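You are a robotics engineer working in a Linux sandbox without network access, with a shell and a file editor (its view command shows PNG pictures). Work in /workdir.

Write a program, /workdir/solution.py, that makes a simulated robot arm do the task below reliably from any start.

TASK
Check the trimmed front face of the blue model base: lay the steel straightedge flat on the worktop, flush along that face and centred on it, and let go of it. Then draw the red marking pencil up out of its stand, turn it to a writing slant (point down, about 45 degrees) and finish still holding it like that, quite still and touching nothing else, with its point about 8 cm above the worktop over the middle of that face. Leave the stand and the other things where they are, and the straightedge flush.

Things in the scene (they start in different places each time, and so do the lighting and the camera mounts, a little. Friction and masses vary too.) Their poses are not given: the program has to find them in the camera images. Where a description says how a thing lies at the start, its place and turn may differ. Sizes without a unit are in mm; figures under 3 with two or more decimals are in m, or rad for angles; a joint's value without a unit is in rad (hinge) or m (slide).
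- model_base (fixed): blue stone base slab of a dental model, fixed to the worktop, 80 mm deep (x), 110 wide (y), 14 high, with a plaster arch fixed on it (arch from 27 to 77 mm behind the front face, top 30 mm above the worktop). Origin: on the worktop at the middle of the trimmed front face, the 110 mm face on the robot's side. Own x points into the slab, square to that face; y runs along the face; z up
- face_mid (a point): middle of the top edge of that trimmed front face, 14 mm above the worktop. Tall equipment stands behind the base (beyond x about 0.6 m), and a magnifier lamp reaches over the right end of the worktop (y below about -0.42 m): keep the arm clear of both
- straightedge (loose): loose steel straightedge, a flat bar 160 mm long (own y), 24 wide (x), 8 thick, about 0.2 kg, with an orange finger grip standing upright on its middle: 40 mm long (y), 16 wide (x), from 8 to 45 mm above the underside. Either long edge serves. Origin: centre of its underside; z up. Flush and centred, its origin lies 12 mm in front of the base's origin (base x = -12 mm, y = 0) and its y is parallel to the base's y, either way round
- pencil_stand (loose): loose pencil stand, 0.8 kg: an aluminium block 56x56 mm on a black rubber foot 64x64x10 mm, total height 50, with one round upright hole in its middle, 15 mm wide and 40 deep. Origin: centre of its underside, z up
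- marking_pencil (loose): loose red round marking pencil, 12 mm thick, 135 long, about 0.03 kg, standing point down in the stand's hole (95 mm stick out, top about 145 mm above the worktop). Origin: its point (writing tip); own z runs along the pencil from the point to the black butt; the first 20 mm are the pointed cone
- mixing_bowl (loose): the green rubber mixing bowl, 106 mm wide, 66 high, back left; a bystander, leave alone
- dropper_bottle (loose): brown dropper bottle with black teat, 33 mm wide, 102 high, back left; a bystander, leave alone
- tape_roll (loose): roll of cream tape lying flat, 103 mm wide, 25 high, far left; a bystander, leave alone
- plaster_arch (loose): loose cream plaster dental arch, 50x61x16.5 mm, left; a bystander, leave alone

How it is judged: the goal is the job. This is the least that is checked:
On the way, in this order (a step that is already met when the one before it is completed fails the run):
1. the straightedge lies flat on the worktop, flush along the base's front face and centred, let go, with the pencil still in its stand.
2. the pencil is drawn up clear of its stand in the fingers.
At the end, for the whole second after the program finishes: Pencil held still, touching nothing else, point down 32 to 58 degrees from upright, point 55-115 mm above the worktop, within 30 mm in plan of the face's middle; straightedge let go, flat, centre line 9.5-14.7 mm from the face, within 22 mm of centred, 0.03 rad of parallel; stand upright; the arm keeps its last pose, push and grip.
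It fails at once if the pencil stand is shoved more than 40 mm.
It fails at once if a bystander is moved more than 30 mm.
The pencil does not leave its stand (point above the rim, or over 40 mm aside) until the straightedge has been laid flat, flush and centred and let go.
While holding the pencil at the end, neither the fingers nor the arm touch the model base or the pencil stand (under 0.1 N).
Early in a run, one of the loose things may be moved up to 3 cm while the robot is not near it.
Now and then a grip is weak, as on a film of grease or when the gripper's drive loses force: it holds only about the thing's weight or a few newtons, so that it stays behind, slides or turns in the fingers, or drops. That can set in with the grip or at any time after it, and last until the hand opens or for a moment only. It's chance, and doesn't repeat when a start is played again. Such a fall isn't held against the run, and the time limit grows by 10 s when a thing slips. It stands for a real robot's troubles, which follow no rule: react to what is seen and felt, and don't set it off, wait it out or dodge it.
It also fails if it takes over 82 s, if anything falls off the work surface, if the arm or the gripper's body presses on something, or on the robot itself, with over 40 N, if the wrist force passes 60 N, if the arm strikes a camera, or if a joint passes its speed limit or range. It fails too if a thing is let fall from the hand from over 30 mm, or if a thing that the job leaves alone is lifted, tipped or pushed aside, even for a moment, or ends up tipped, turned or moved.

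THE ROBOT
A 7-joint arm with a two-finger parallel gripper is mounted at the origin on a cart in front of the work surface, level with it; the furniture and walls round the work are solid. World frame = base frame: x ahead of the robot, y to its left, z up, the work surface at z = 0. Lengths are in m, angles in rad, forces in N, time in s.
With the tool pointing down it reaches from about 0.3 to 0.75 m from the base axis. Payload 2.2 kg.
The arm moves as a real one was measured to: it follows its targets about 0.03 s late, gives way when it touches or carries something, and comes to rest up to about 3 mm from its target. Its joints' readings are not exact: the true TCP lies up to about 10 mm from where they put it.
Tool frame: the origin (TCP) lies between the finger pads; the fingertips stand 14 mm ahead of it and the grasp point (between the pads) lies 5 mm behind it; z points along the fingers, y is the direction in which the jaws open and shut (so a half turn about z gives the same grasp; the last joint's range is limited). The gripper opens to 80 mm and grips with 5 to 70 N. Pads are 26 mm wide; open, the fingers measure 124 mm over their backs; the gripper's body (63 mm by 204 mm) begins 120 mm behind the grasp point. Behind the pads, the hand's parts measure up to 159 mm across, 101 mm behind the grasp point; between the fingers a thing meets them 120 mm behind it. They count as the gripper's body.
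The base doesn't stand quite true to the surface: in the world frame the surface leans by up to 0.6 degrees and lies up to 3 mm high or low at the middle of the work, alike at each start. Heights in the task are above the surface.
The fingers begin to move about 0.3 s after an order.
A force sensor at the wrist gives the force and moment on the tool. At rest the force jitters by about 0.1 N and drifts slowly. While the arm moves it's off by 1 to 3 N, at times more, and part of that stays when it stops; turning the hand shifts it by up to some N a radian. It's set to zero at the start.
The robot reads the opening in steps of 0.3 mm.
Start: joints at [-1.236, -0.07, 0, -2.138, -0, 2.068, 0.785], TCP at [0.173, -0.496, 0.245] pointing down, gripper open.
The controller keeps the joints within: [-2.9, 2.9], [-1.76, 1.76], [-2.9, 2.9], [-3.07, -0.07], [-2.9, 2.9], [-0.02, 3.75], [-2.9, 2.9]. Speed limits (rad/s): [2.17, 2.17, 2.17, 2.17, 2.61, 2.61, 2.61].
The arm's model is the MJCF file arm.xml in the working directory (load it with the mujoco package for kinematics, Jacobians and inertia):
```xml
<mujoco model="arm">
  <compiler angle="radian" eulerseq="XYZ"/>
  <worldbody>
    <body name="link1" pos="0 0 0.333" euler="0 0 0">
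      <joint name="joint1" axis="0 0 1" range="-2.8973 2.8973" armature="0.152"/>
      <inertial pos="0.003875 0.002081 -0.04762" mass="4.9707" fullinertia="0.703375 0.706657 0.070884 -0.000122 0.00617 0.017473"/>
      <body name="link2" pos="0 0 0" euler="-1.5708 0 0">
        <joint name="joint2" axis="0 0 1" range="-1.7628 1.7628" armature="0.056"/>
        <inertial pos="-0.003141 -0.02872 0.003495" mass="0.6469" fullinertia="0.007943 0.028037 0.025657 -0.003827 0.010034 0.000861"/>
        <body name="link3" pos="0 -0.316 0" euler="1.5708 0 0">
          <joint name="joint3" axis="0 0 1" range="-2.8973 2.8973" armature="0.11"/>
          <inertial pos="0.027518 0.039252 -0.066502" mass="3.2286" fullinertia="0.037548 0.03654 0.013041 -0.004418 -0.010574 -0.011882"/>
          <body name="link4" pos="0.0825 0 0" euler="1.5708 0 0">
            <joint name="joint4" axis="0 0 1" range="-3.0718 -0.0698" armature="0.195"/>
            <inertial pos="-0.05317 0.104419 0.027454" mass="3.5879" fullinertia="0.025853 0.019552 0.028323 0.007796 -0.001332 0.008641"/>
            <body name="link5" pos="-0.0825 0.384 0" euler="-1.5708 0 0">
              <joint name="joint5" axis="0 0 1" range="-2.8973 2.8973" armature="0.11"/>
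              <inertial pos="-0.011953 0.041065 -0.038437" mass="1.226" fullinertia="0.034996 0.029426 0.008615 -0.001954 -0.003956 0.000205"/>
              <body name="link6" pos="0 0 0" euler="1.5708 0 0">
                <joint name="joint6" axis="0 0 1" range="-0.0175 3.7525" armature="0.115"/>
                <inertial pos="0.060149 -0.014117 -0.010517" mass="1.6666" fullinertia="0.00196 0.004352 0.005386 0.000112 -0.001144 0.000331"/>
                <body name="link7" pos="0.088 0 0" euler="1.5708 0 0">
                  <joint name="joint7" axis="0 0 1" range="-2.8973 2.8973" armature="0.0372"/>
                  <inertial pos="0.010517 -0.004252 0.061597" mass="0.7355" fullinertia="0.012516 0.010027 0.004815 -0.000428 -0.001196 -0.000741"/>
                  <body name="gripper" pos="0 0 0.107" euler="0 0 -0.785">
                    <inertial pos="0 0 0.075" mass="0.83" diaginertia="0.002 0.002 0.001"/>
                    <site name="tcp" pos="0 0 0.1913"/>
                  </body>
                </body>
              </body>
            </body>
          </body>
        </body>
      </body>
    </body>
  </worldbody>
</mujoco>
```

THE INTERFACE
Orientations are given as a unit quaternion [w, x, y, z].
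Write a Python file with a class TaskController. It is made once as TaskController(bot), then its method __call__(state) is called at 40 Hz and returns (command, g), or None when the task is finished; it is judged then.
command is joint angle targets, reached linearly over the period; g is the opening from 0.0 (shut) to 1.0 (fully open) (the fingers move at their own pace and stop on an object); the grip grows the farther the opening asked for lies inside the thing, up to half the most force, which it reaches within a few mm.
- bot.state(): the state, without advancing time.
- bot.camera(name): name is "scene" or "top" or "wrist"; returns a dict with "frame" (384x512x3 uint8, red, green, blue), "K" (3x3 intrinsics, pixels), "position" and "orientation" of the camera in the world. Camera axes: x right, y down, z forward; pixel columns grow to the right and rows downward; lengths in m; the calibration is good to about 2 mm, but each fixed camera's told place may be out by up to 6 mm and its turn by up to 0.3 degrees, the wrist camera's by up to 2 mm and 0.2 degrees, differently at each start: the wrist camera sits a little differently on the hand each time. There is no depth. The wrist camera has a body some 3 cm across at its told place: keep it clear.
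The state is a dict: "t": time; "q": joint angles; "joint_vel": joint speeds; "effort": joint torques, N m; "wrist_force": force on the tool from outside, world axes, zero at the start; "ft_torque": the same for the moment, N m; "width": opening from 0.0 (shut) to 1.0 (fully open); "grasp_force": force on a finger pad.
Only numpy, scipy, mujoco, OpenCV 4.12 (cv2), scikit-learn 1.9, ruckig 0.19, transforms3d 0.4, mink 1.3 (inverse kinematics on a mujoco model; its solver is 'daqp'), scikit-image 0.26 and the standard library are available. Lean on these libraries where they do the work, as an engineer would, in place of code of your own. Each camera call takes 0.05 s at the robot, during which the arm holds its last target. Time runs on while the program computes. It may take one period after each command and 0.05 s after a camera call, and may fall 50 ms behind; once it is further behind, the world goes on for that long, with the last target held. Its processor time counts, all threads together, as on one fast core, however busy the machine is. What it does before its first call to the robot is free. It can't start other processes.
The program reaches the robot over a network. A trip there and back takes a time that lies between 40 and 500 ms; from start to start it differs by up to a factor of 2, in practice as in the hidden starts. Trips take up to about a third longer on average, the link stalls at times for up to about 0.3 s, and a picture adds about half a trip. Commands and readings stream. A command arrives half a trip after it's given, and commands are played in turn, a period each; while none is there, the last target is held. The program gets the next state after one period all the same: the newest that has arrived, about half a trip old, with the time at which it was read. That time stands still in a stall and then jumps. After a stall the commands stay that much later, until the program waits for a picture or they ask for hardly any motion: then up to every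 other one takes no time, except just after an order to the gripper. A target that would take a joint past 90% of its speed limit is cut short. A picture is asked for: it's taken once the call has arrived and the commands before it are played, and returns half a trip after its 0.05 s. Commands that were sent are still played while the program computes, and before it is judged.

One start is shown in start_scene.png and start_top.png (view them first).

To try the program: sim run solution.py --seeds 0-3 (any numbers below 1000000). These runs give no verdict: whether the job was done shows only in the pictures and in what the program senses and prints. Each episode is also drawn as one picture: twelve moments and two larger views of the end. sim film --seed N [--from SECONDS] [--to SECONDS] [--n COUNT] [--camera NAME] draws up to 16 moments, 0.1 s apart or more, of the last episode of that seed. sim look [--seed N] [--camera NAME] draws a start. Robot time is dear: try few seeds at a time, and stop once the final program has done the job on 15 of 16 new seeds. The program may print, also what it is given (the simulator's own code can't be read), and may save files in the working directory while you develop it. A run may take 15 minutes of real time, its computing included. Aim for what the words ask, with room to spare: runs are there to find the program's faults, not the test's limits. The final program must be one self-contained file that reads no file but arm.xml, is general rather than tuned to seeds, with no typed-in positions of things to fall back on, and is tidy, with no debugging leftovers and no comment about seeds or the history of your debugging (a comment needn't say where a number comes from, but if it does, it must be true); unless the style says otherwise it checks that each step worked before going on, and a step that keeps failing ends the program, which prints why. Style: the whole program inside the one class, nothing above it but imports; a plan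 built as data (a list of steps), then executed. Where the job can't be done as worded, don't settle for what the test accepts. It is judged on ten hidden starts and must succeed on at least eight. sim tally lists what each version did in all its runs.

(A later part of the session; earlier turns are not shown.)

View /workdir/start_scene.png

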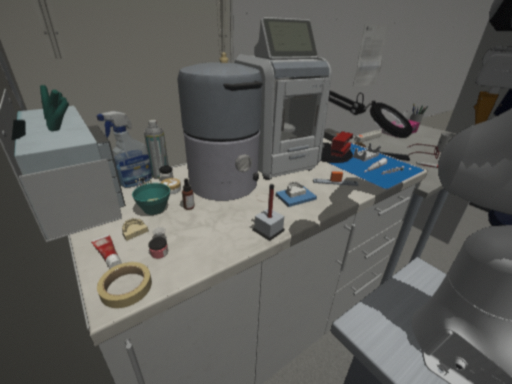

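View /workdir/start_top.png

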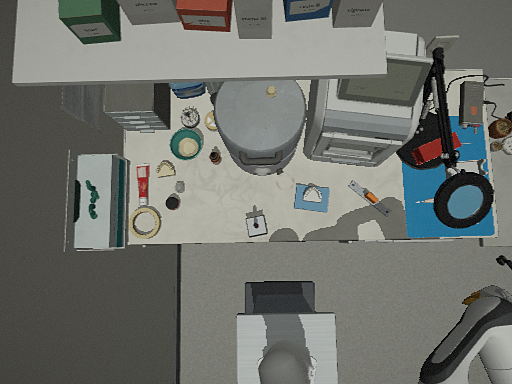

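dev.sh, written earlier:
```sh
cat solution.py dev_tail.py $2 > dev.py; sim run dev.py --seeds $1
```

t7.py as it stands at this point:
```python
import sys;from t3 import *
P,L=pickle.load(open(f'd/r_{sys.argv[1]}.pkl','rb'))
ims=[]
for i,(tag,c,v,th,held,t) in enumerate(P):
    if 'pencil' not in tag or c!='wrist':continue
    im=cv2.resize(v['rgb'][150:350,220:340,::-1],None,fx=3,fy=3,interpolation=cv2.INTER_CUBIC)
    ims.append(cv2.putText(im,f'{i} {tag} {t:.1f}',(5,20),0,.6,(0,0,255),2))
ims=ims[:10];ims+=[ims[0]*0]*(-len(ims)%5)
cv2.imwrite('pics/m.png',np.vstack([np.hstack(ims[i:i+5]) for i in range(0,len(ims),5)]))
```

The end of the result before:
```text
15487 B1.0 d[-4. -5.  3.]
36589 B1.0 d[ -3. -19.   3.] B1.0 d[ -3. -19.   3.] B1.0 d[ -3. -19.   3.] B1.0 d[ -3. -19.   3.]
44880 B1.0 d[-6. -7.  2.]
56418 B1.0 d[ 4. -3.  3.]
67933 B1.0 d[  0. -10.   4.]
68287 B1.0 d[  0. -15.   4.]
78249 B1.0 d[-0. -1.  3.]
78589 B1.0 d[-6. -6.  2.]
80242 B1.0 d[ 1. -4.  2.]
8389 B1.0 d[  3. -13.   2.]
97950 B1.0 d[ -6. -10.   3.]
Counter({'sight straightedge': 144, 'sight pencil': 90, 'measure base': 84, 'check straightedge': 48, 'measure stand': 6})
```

```bash
cd /workdir && sim run solution.py --seeds 105 && sim run solution.py --seeds 108-111
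```

```text
seed 105: ran (35.92 s, 1.11 s of it while the program computed)
  peaks (forces smoothed over 0.04 s; joint_speed as a share of its limit): {'wrist_N': 8.86, 'joint_speed': 0.59}
  printed:
    23.6 s: straightedge flush: gap -1.0 mm, off centre -1.4 mm, skew -0.005 rad
    34.6 s: done
seed 105 drawn, picture: /workdir/pics/film_36_105.png
1 run
seed 108: ran (36.22 s, 1.85 s of it while the program computed)
  peaks (forces smoothed over 0.04 s; joint_speed as a share of its limit): {'wrist_N': 9.36, 'joint_speed': 0.52}
  printed:
    24.8 s: straightedge flush: gap 0.4 mm, off centre -0.2 mm, skew -0.000 rad
    34.9 s: done
seed 109: ran (35.34 s, 1.71 s of it while the program computed)
  peaks (forces smoothed over 0.04 s; joint_speed as a share of its limit): {'wrist_N': 8.82, 'joint_speed': 0.58}
  printed:
    19.9 s: straightedge flush: gap 0.4 mm, off centre -2.0 mm, skew 0.002 rad
    34.0 s: done
seed 110: ran (37.24 s, 1.52 s of it while the program computed)
  peaks (forces smoothed over 0.04 s; joint_speed as a share of its limit): {'wrist_N': 7.81, 'joint_speed': 0.58}
  printed:
    22.1 s: straightedge flush: gap 0.0 mm, off centre -0.3 mm, skew 0.000 rad
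    35.9 s: done
seed 111: ran (33.59 s, 1.31 s of it while the program computed)
  peaks (forces smoothed over 0.04 s; joint_speed as a share of its limit): {'wrist_N': 9.4, 'joint_speed': 0.59}
  printed:
    20.0 s: straightedge flush: gap 0.2 mm, off centre -0.2 mm, skew -0.001 rad
    32.2 s: done
seed 108 drawn, picture: /workdir/pics/film_40_108.png
seed 109 drawn, picture: /workdir/pics/film_40_109.png
seed 110 drawn, picture: /workdir/pics/film_40_110.png
seed 111 drawn, picture: /workdir/pics/film_40_111.png
4 run
```

```bash
cd /workdir && cat > ends.py <<'EOF'
import sys,glob,cv2,numpy as np
rows=[]
for n in sys.argv[1:]:
    f=max(glob.glob(f'pics/film_*_{n}.png'),key=lambda f:int(f.split('_')[1]));im=cv2.imread(f)
    a=cv2.resize(im[0:225,0:300],(480,360));b=cv2.resize(im[450:675,900:1200],(480,360))
    w=cv2.resize(im[675:,0:600],(480,360));t=cv2.resize(im[800:1040,730:1050],(480,360))
    rows.append(cv2.putText(np.hstack([a,b,w,t]),n,(5,350),0,1,(0,0,255),2))
cv2.imwrite('pics/m.png',np.vstack(rows))
EOF
python ends.py 108 109 110 111
```

View /workdir/pics/m.png

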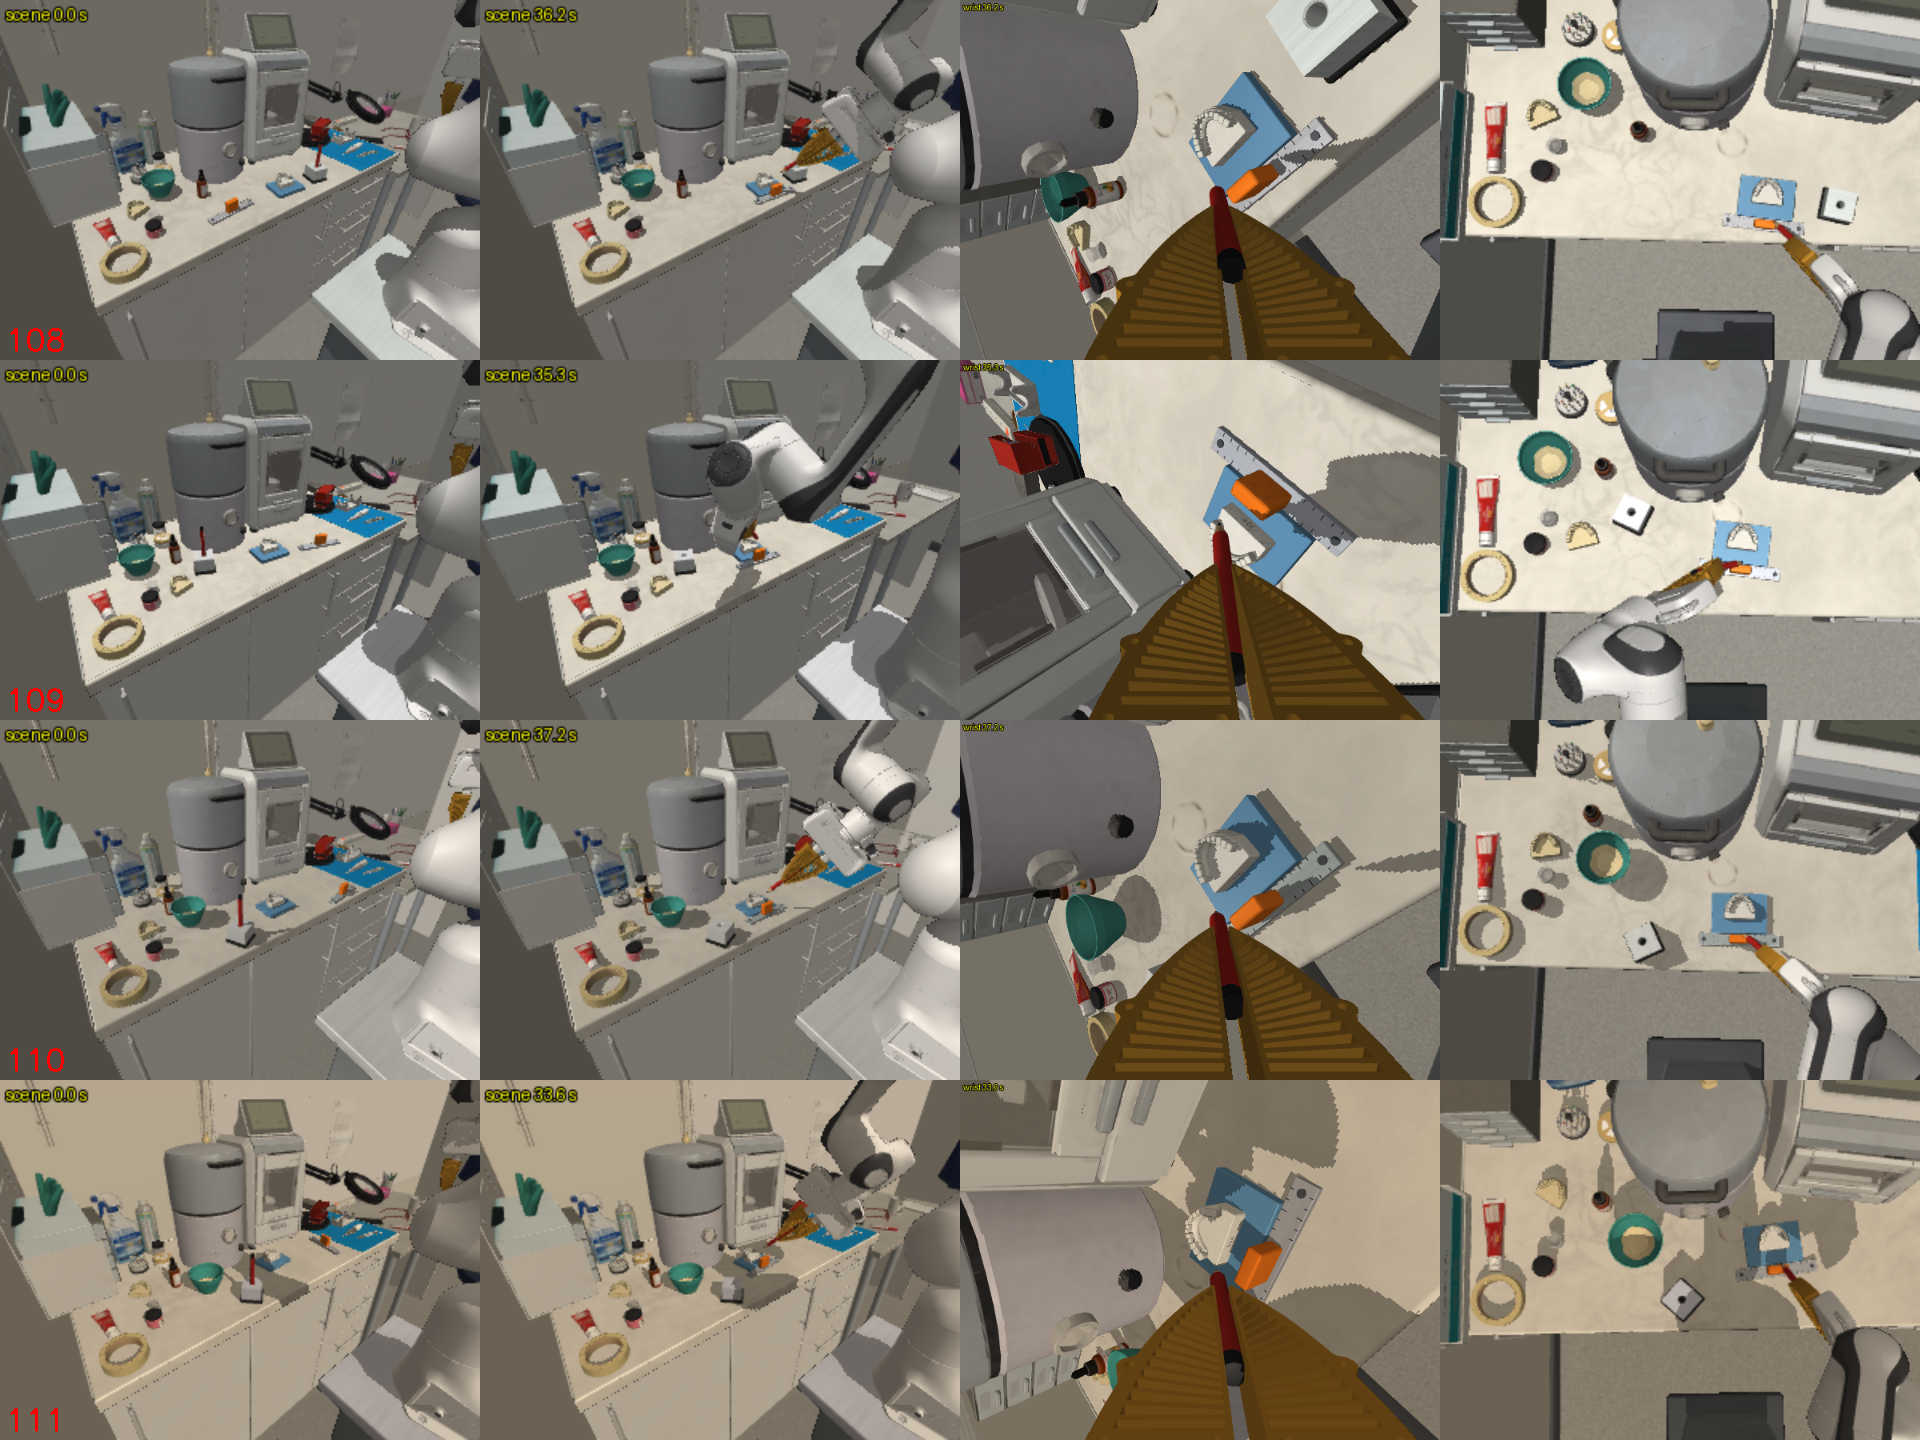

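```bash
cd /workdir && sim run solution.py --seeds 112-115 && python ends.py 112 113 114 115
```

View /workdir/pics/m.png

```text
seed 112: ran (33.79 s, 1.12 s of it while the program computed)
  peaks (forces smoothed over 0.04 s; joint_speed as a share of its limit): {'wrist_N': 12.31, 'joint_speed': 0.6}
  printed:
    21.3 s: straightedge flush: gap -1.0 mm, off centre -0.6 mm, skew -0.003 rad
    32.4 s: done
seed 113: ran (41.64 s, 2.65 s of it while the program computed)
  peaks (forces smoothed over 0.04 s; joint_speed as a share of its limit): {'wrist_N': 9.18, 'joint_speed': 0.47}
  printed:
    27.6 s: straightedge flush: gap 0.4 mm, off centre -0.7 mm, skew 0.000 rad
    40.3 s: done
seed 114: ran (43.88 s, 2.33 s of it while the program computed)
  peaks (forces smoothed over 0.04 s; joint_speed as a share of its limit): {'wrist_N': 8.59, 'joint_speed': 0.64}
  printed:
    31.8 s: straightedge flush: gap -0.8 mm, off centre -0.3 mm, skew -0.003 rad
    42.5 s: done
seed 115: ran (38.05 s, 1.57 s of it while the program computed)
  peaks (forces smoothed over 0.04 s; joint_speed as a share of its limit): {'wrist_N': 9.14, 'joint_speed': 0.67}
  printed:
    24.6 s: straightedge flush: gap -0.1 mm, off centre 0.5 mm, skew -0.002 rad
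    36.7 s: done
seed 112 drawn, picture: /workdir/pics/film_44_112.png
seed 113 drawn, picture: /workdir/pics/film_44_113.png
seed 114 drawn, picture: /workdir/pics/film_44_114.png
seed 115 drawn, picture: /workdir/pics/film_44_115.png
4 run
```

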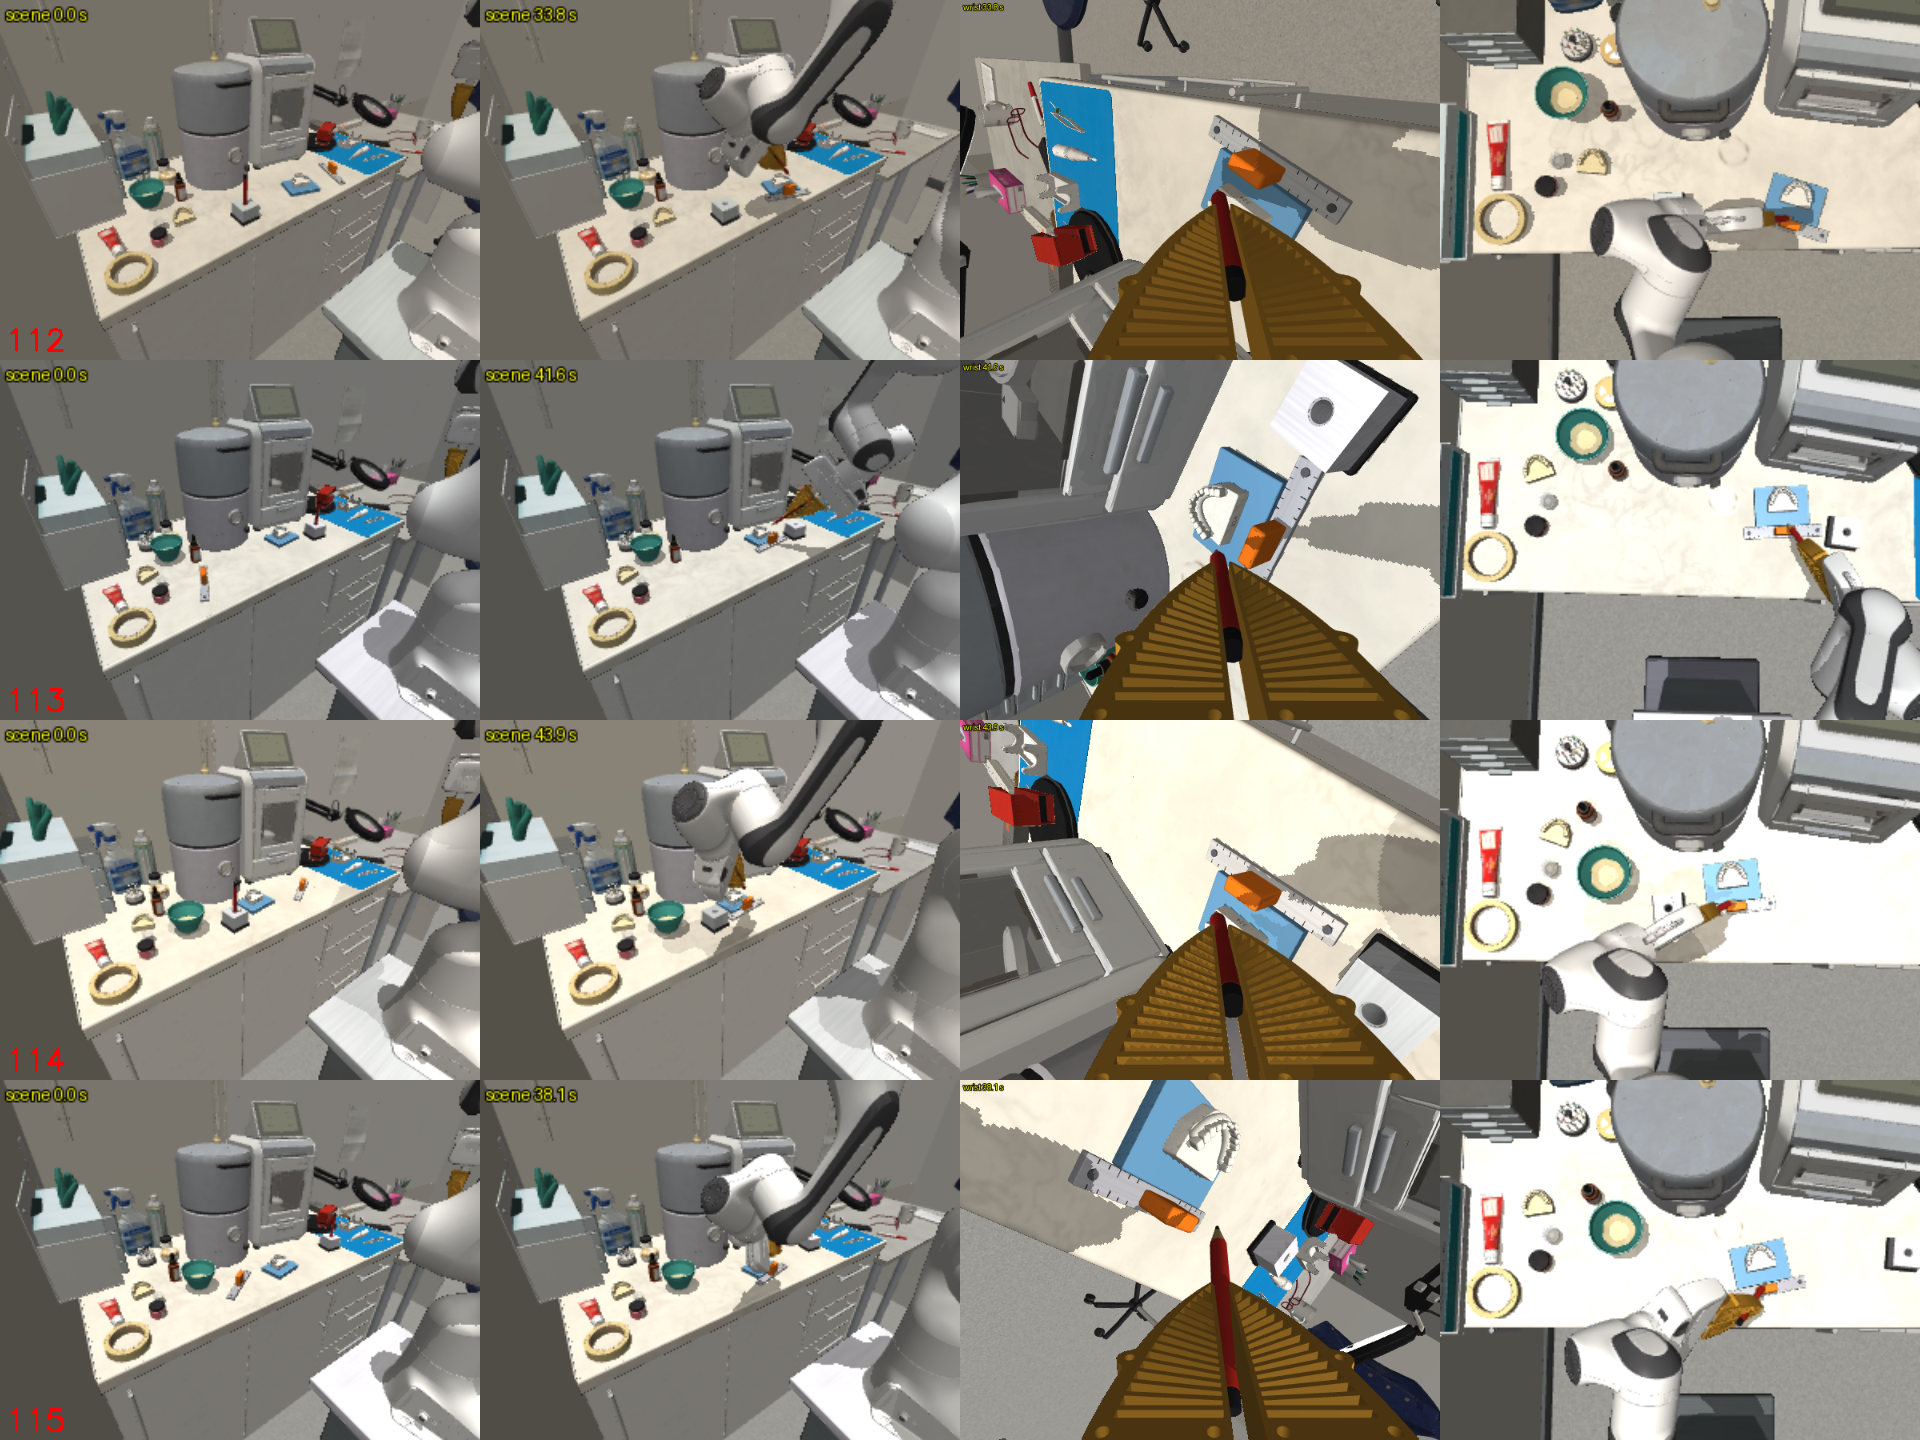

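```bash
cd /workdir && sim run solution.py --seeds 116-119 && python ends.py 116 117 118 119
```

View /workdir/pics/m.png

```text
seed 116: ran (2.5 s, 0.33 s of it while the program computed)
  peaks (forces smoothed over 0.04 s; joint_speed as a share of its limit): {'wrist_N': 0.17, 'joint_speed': 0.01}
  printed:
    0.2 s: 'survey' failed: the pencil is not to be seen
    0.5 s: 'survey' failed: the pencil is not to be seen
    0.8 s: 'survey' failed: the pencil is not to be seen
    1.1 s: 'survey' failed: the pencil is not to be seen
    Giving up at 'survey': it keeps failing
seed 117: ran (38.41 s, 1.77 s of it while the program computed)
  peaks (forces smoothed over 0.04 s; joint_speed as a share of its limit): {'wrist_N': 8.36, 'joint_speed': 0.54}
  printed:
    26.6 s: straightedge flush: gap 0.2 mm, off centre -0.3 mm, skew 0.000 rad
    37.1 s: done
seed 118: ran (33.23 s, 1.23 s of it while the program computed)
  peaks (forces smoothed over 0.04 s; joint_speed as a share of its limit): {'wrist_N': 9.16, 'joint_speed': 0.63}
  printed:
    19.9 s: straightedge flush: gap -0.7 mm, off centre -0.6 mm, skew -0.005 rad
    31.9 s: done
seed 119: ran (44.89 s, 2.18 s of it while the program computed)
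  peaks (forces smoothed over 0.04 s; joint_speed as a share of its limit): {'wrist_N': 10.84, 'joint_speed': 0.92}
  printed:
    27.9 s: straightedge flush: gap -0.2 mm, off centre 0.2 mm, skew -0.000 rad
    43.6 s: done
seed 116 drawn, picture: /workdir/pics/film_48_116.png
seed 117 drawn, picture: /workdir/pics/film_48_117.png
seed 118 drawn, picture: /workdir/pics/film_48_118.png
seed 119 drawn, picture: /workdir/pics/film_48_119.png
4 run
```

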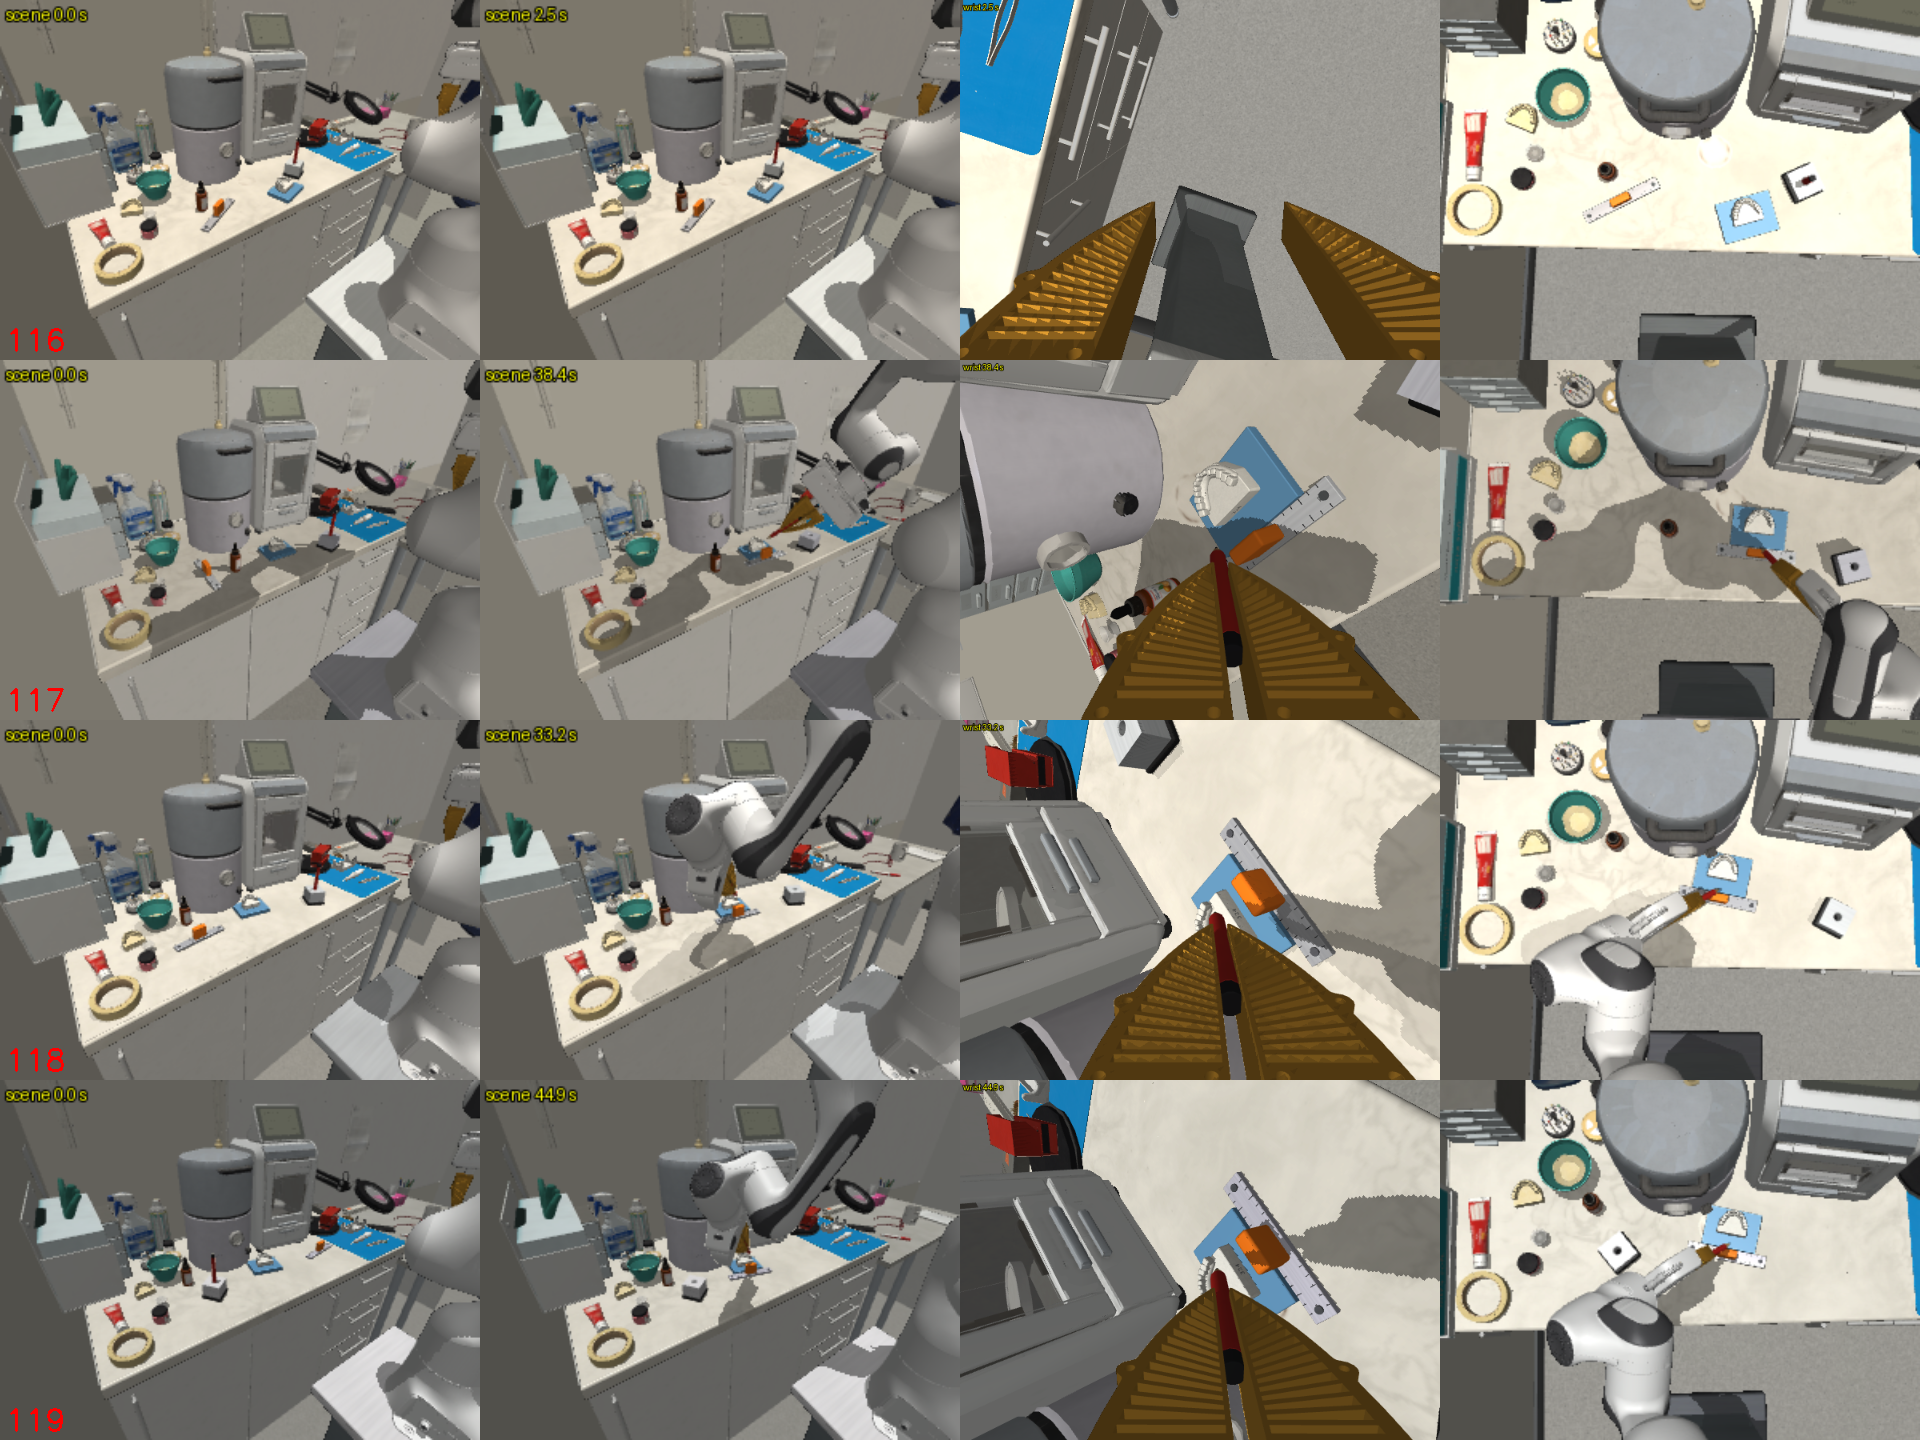

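```bash
cd /workdir && sh dev.sh 116 && sh dev.sh 119
```

```text
seed 116: ran (2.82 s, 0.31 s of it while the program computed)
  peaks (forces smoothed over 0.04 s; joint_speed as a share of its limit): {'wrist_N': 0.17, 'joint_speed': 0.01}
  printed:
    0.2 s: 'survey' failed: the pencil is not to be seen
    0.5 s: 'survey' failed: the pencil is not to be seen
    0.8 s: 'survey' failed: the pencil is not to be seen
    1.1 s: 'survey' failed: the pencil is not to be seen
    Giving up at 'survey': it keeps failing
    id 52579 susur@0.0 susur@0.2 susur@0.5 susur@0.8
seed 116 drawn, picture: /workdir/pics/film_49_116.png
1 run
seed 119: ran (45.22 s, 2.12 s of it while the program computed)
  peaks (forces smoothed over 0.04 s; joint_speed as a share of its limit): {'wrist_N': 10.15, 'joint_speed': 0.92}
  printed:
      marks [226.5 387.9 238.6 157.9 238.3] F 35.0
      marks [226.5 388.2 238.4 157.9 238.1] F 35.0
      marks [226.5 388.4 238.6 158.1 238.2] F 35.0
      press [-0. -0. -1.] True 34.6 F [-0.5  0.6  1.8]
      press [ 1.  -0.3 -0. ] True 2.5 F [-2.6 -0.6  1.9]
    28.0 s: straightedge flush: gap -0.2 mm, off centre 0.3 mm, skew 0.000 rad
      slip pencil 3.1 [ 2.  0. 79.] [ 3. -0. 76.] w 9.2 F 35.0
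      slip pencil 0.5 [ 3. -0. 76.] [ 2. -0. 77.] w 8.9 F 20.5
    43.6 s: done
    id 66554 susur@0.0 mebas@0.2 mesta@3.2 sistr@3.2 listr@12.3 castr@17.0 lastr@21.1 chstr@27.6 sipen@28.0 drpen@33.6 slpen@38.8
    final [ 0.299   0.8953 78.4823] 44.796811598263396 q [ 0.41  0.01 -0.1  -2.5  -1.19  2.32 -1.65]
seed 119 drawn, picture: /workdir/pics/film_50_119.png
1 run
```

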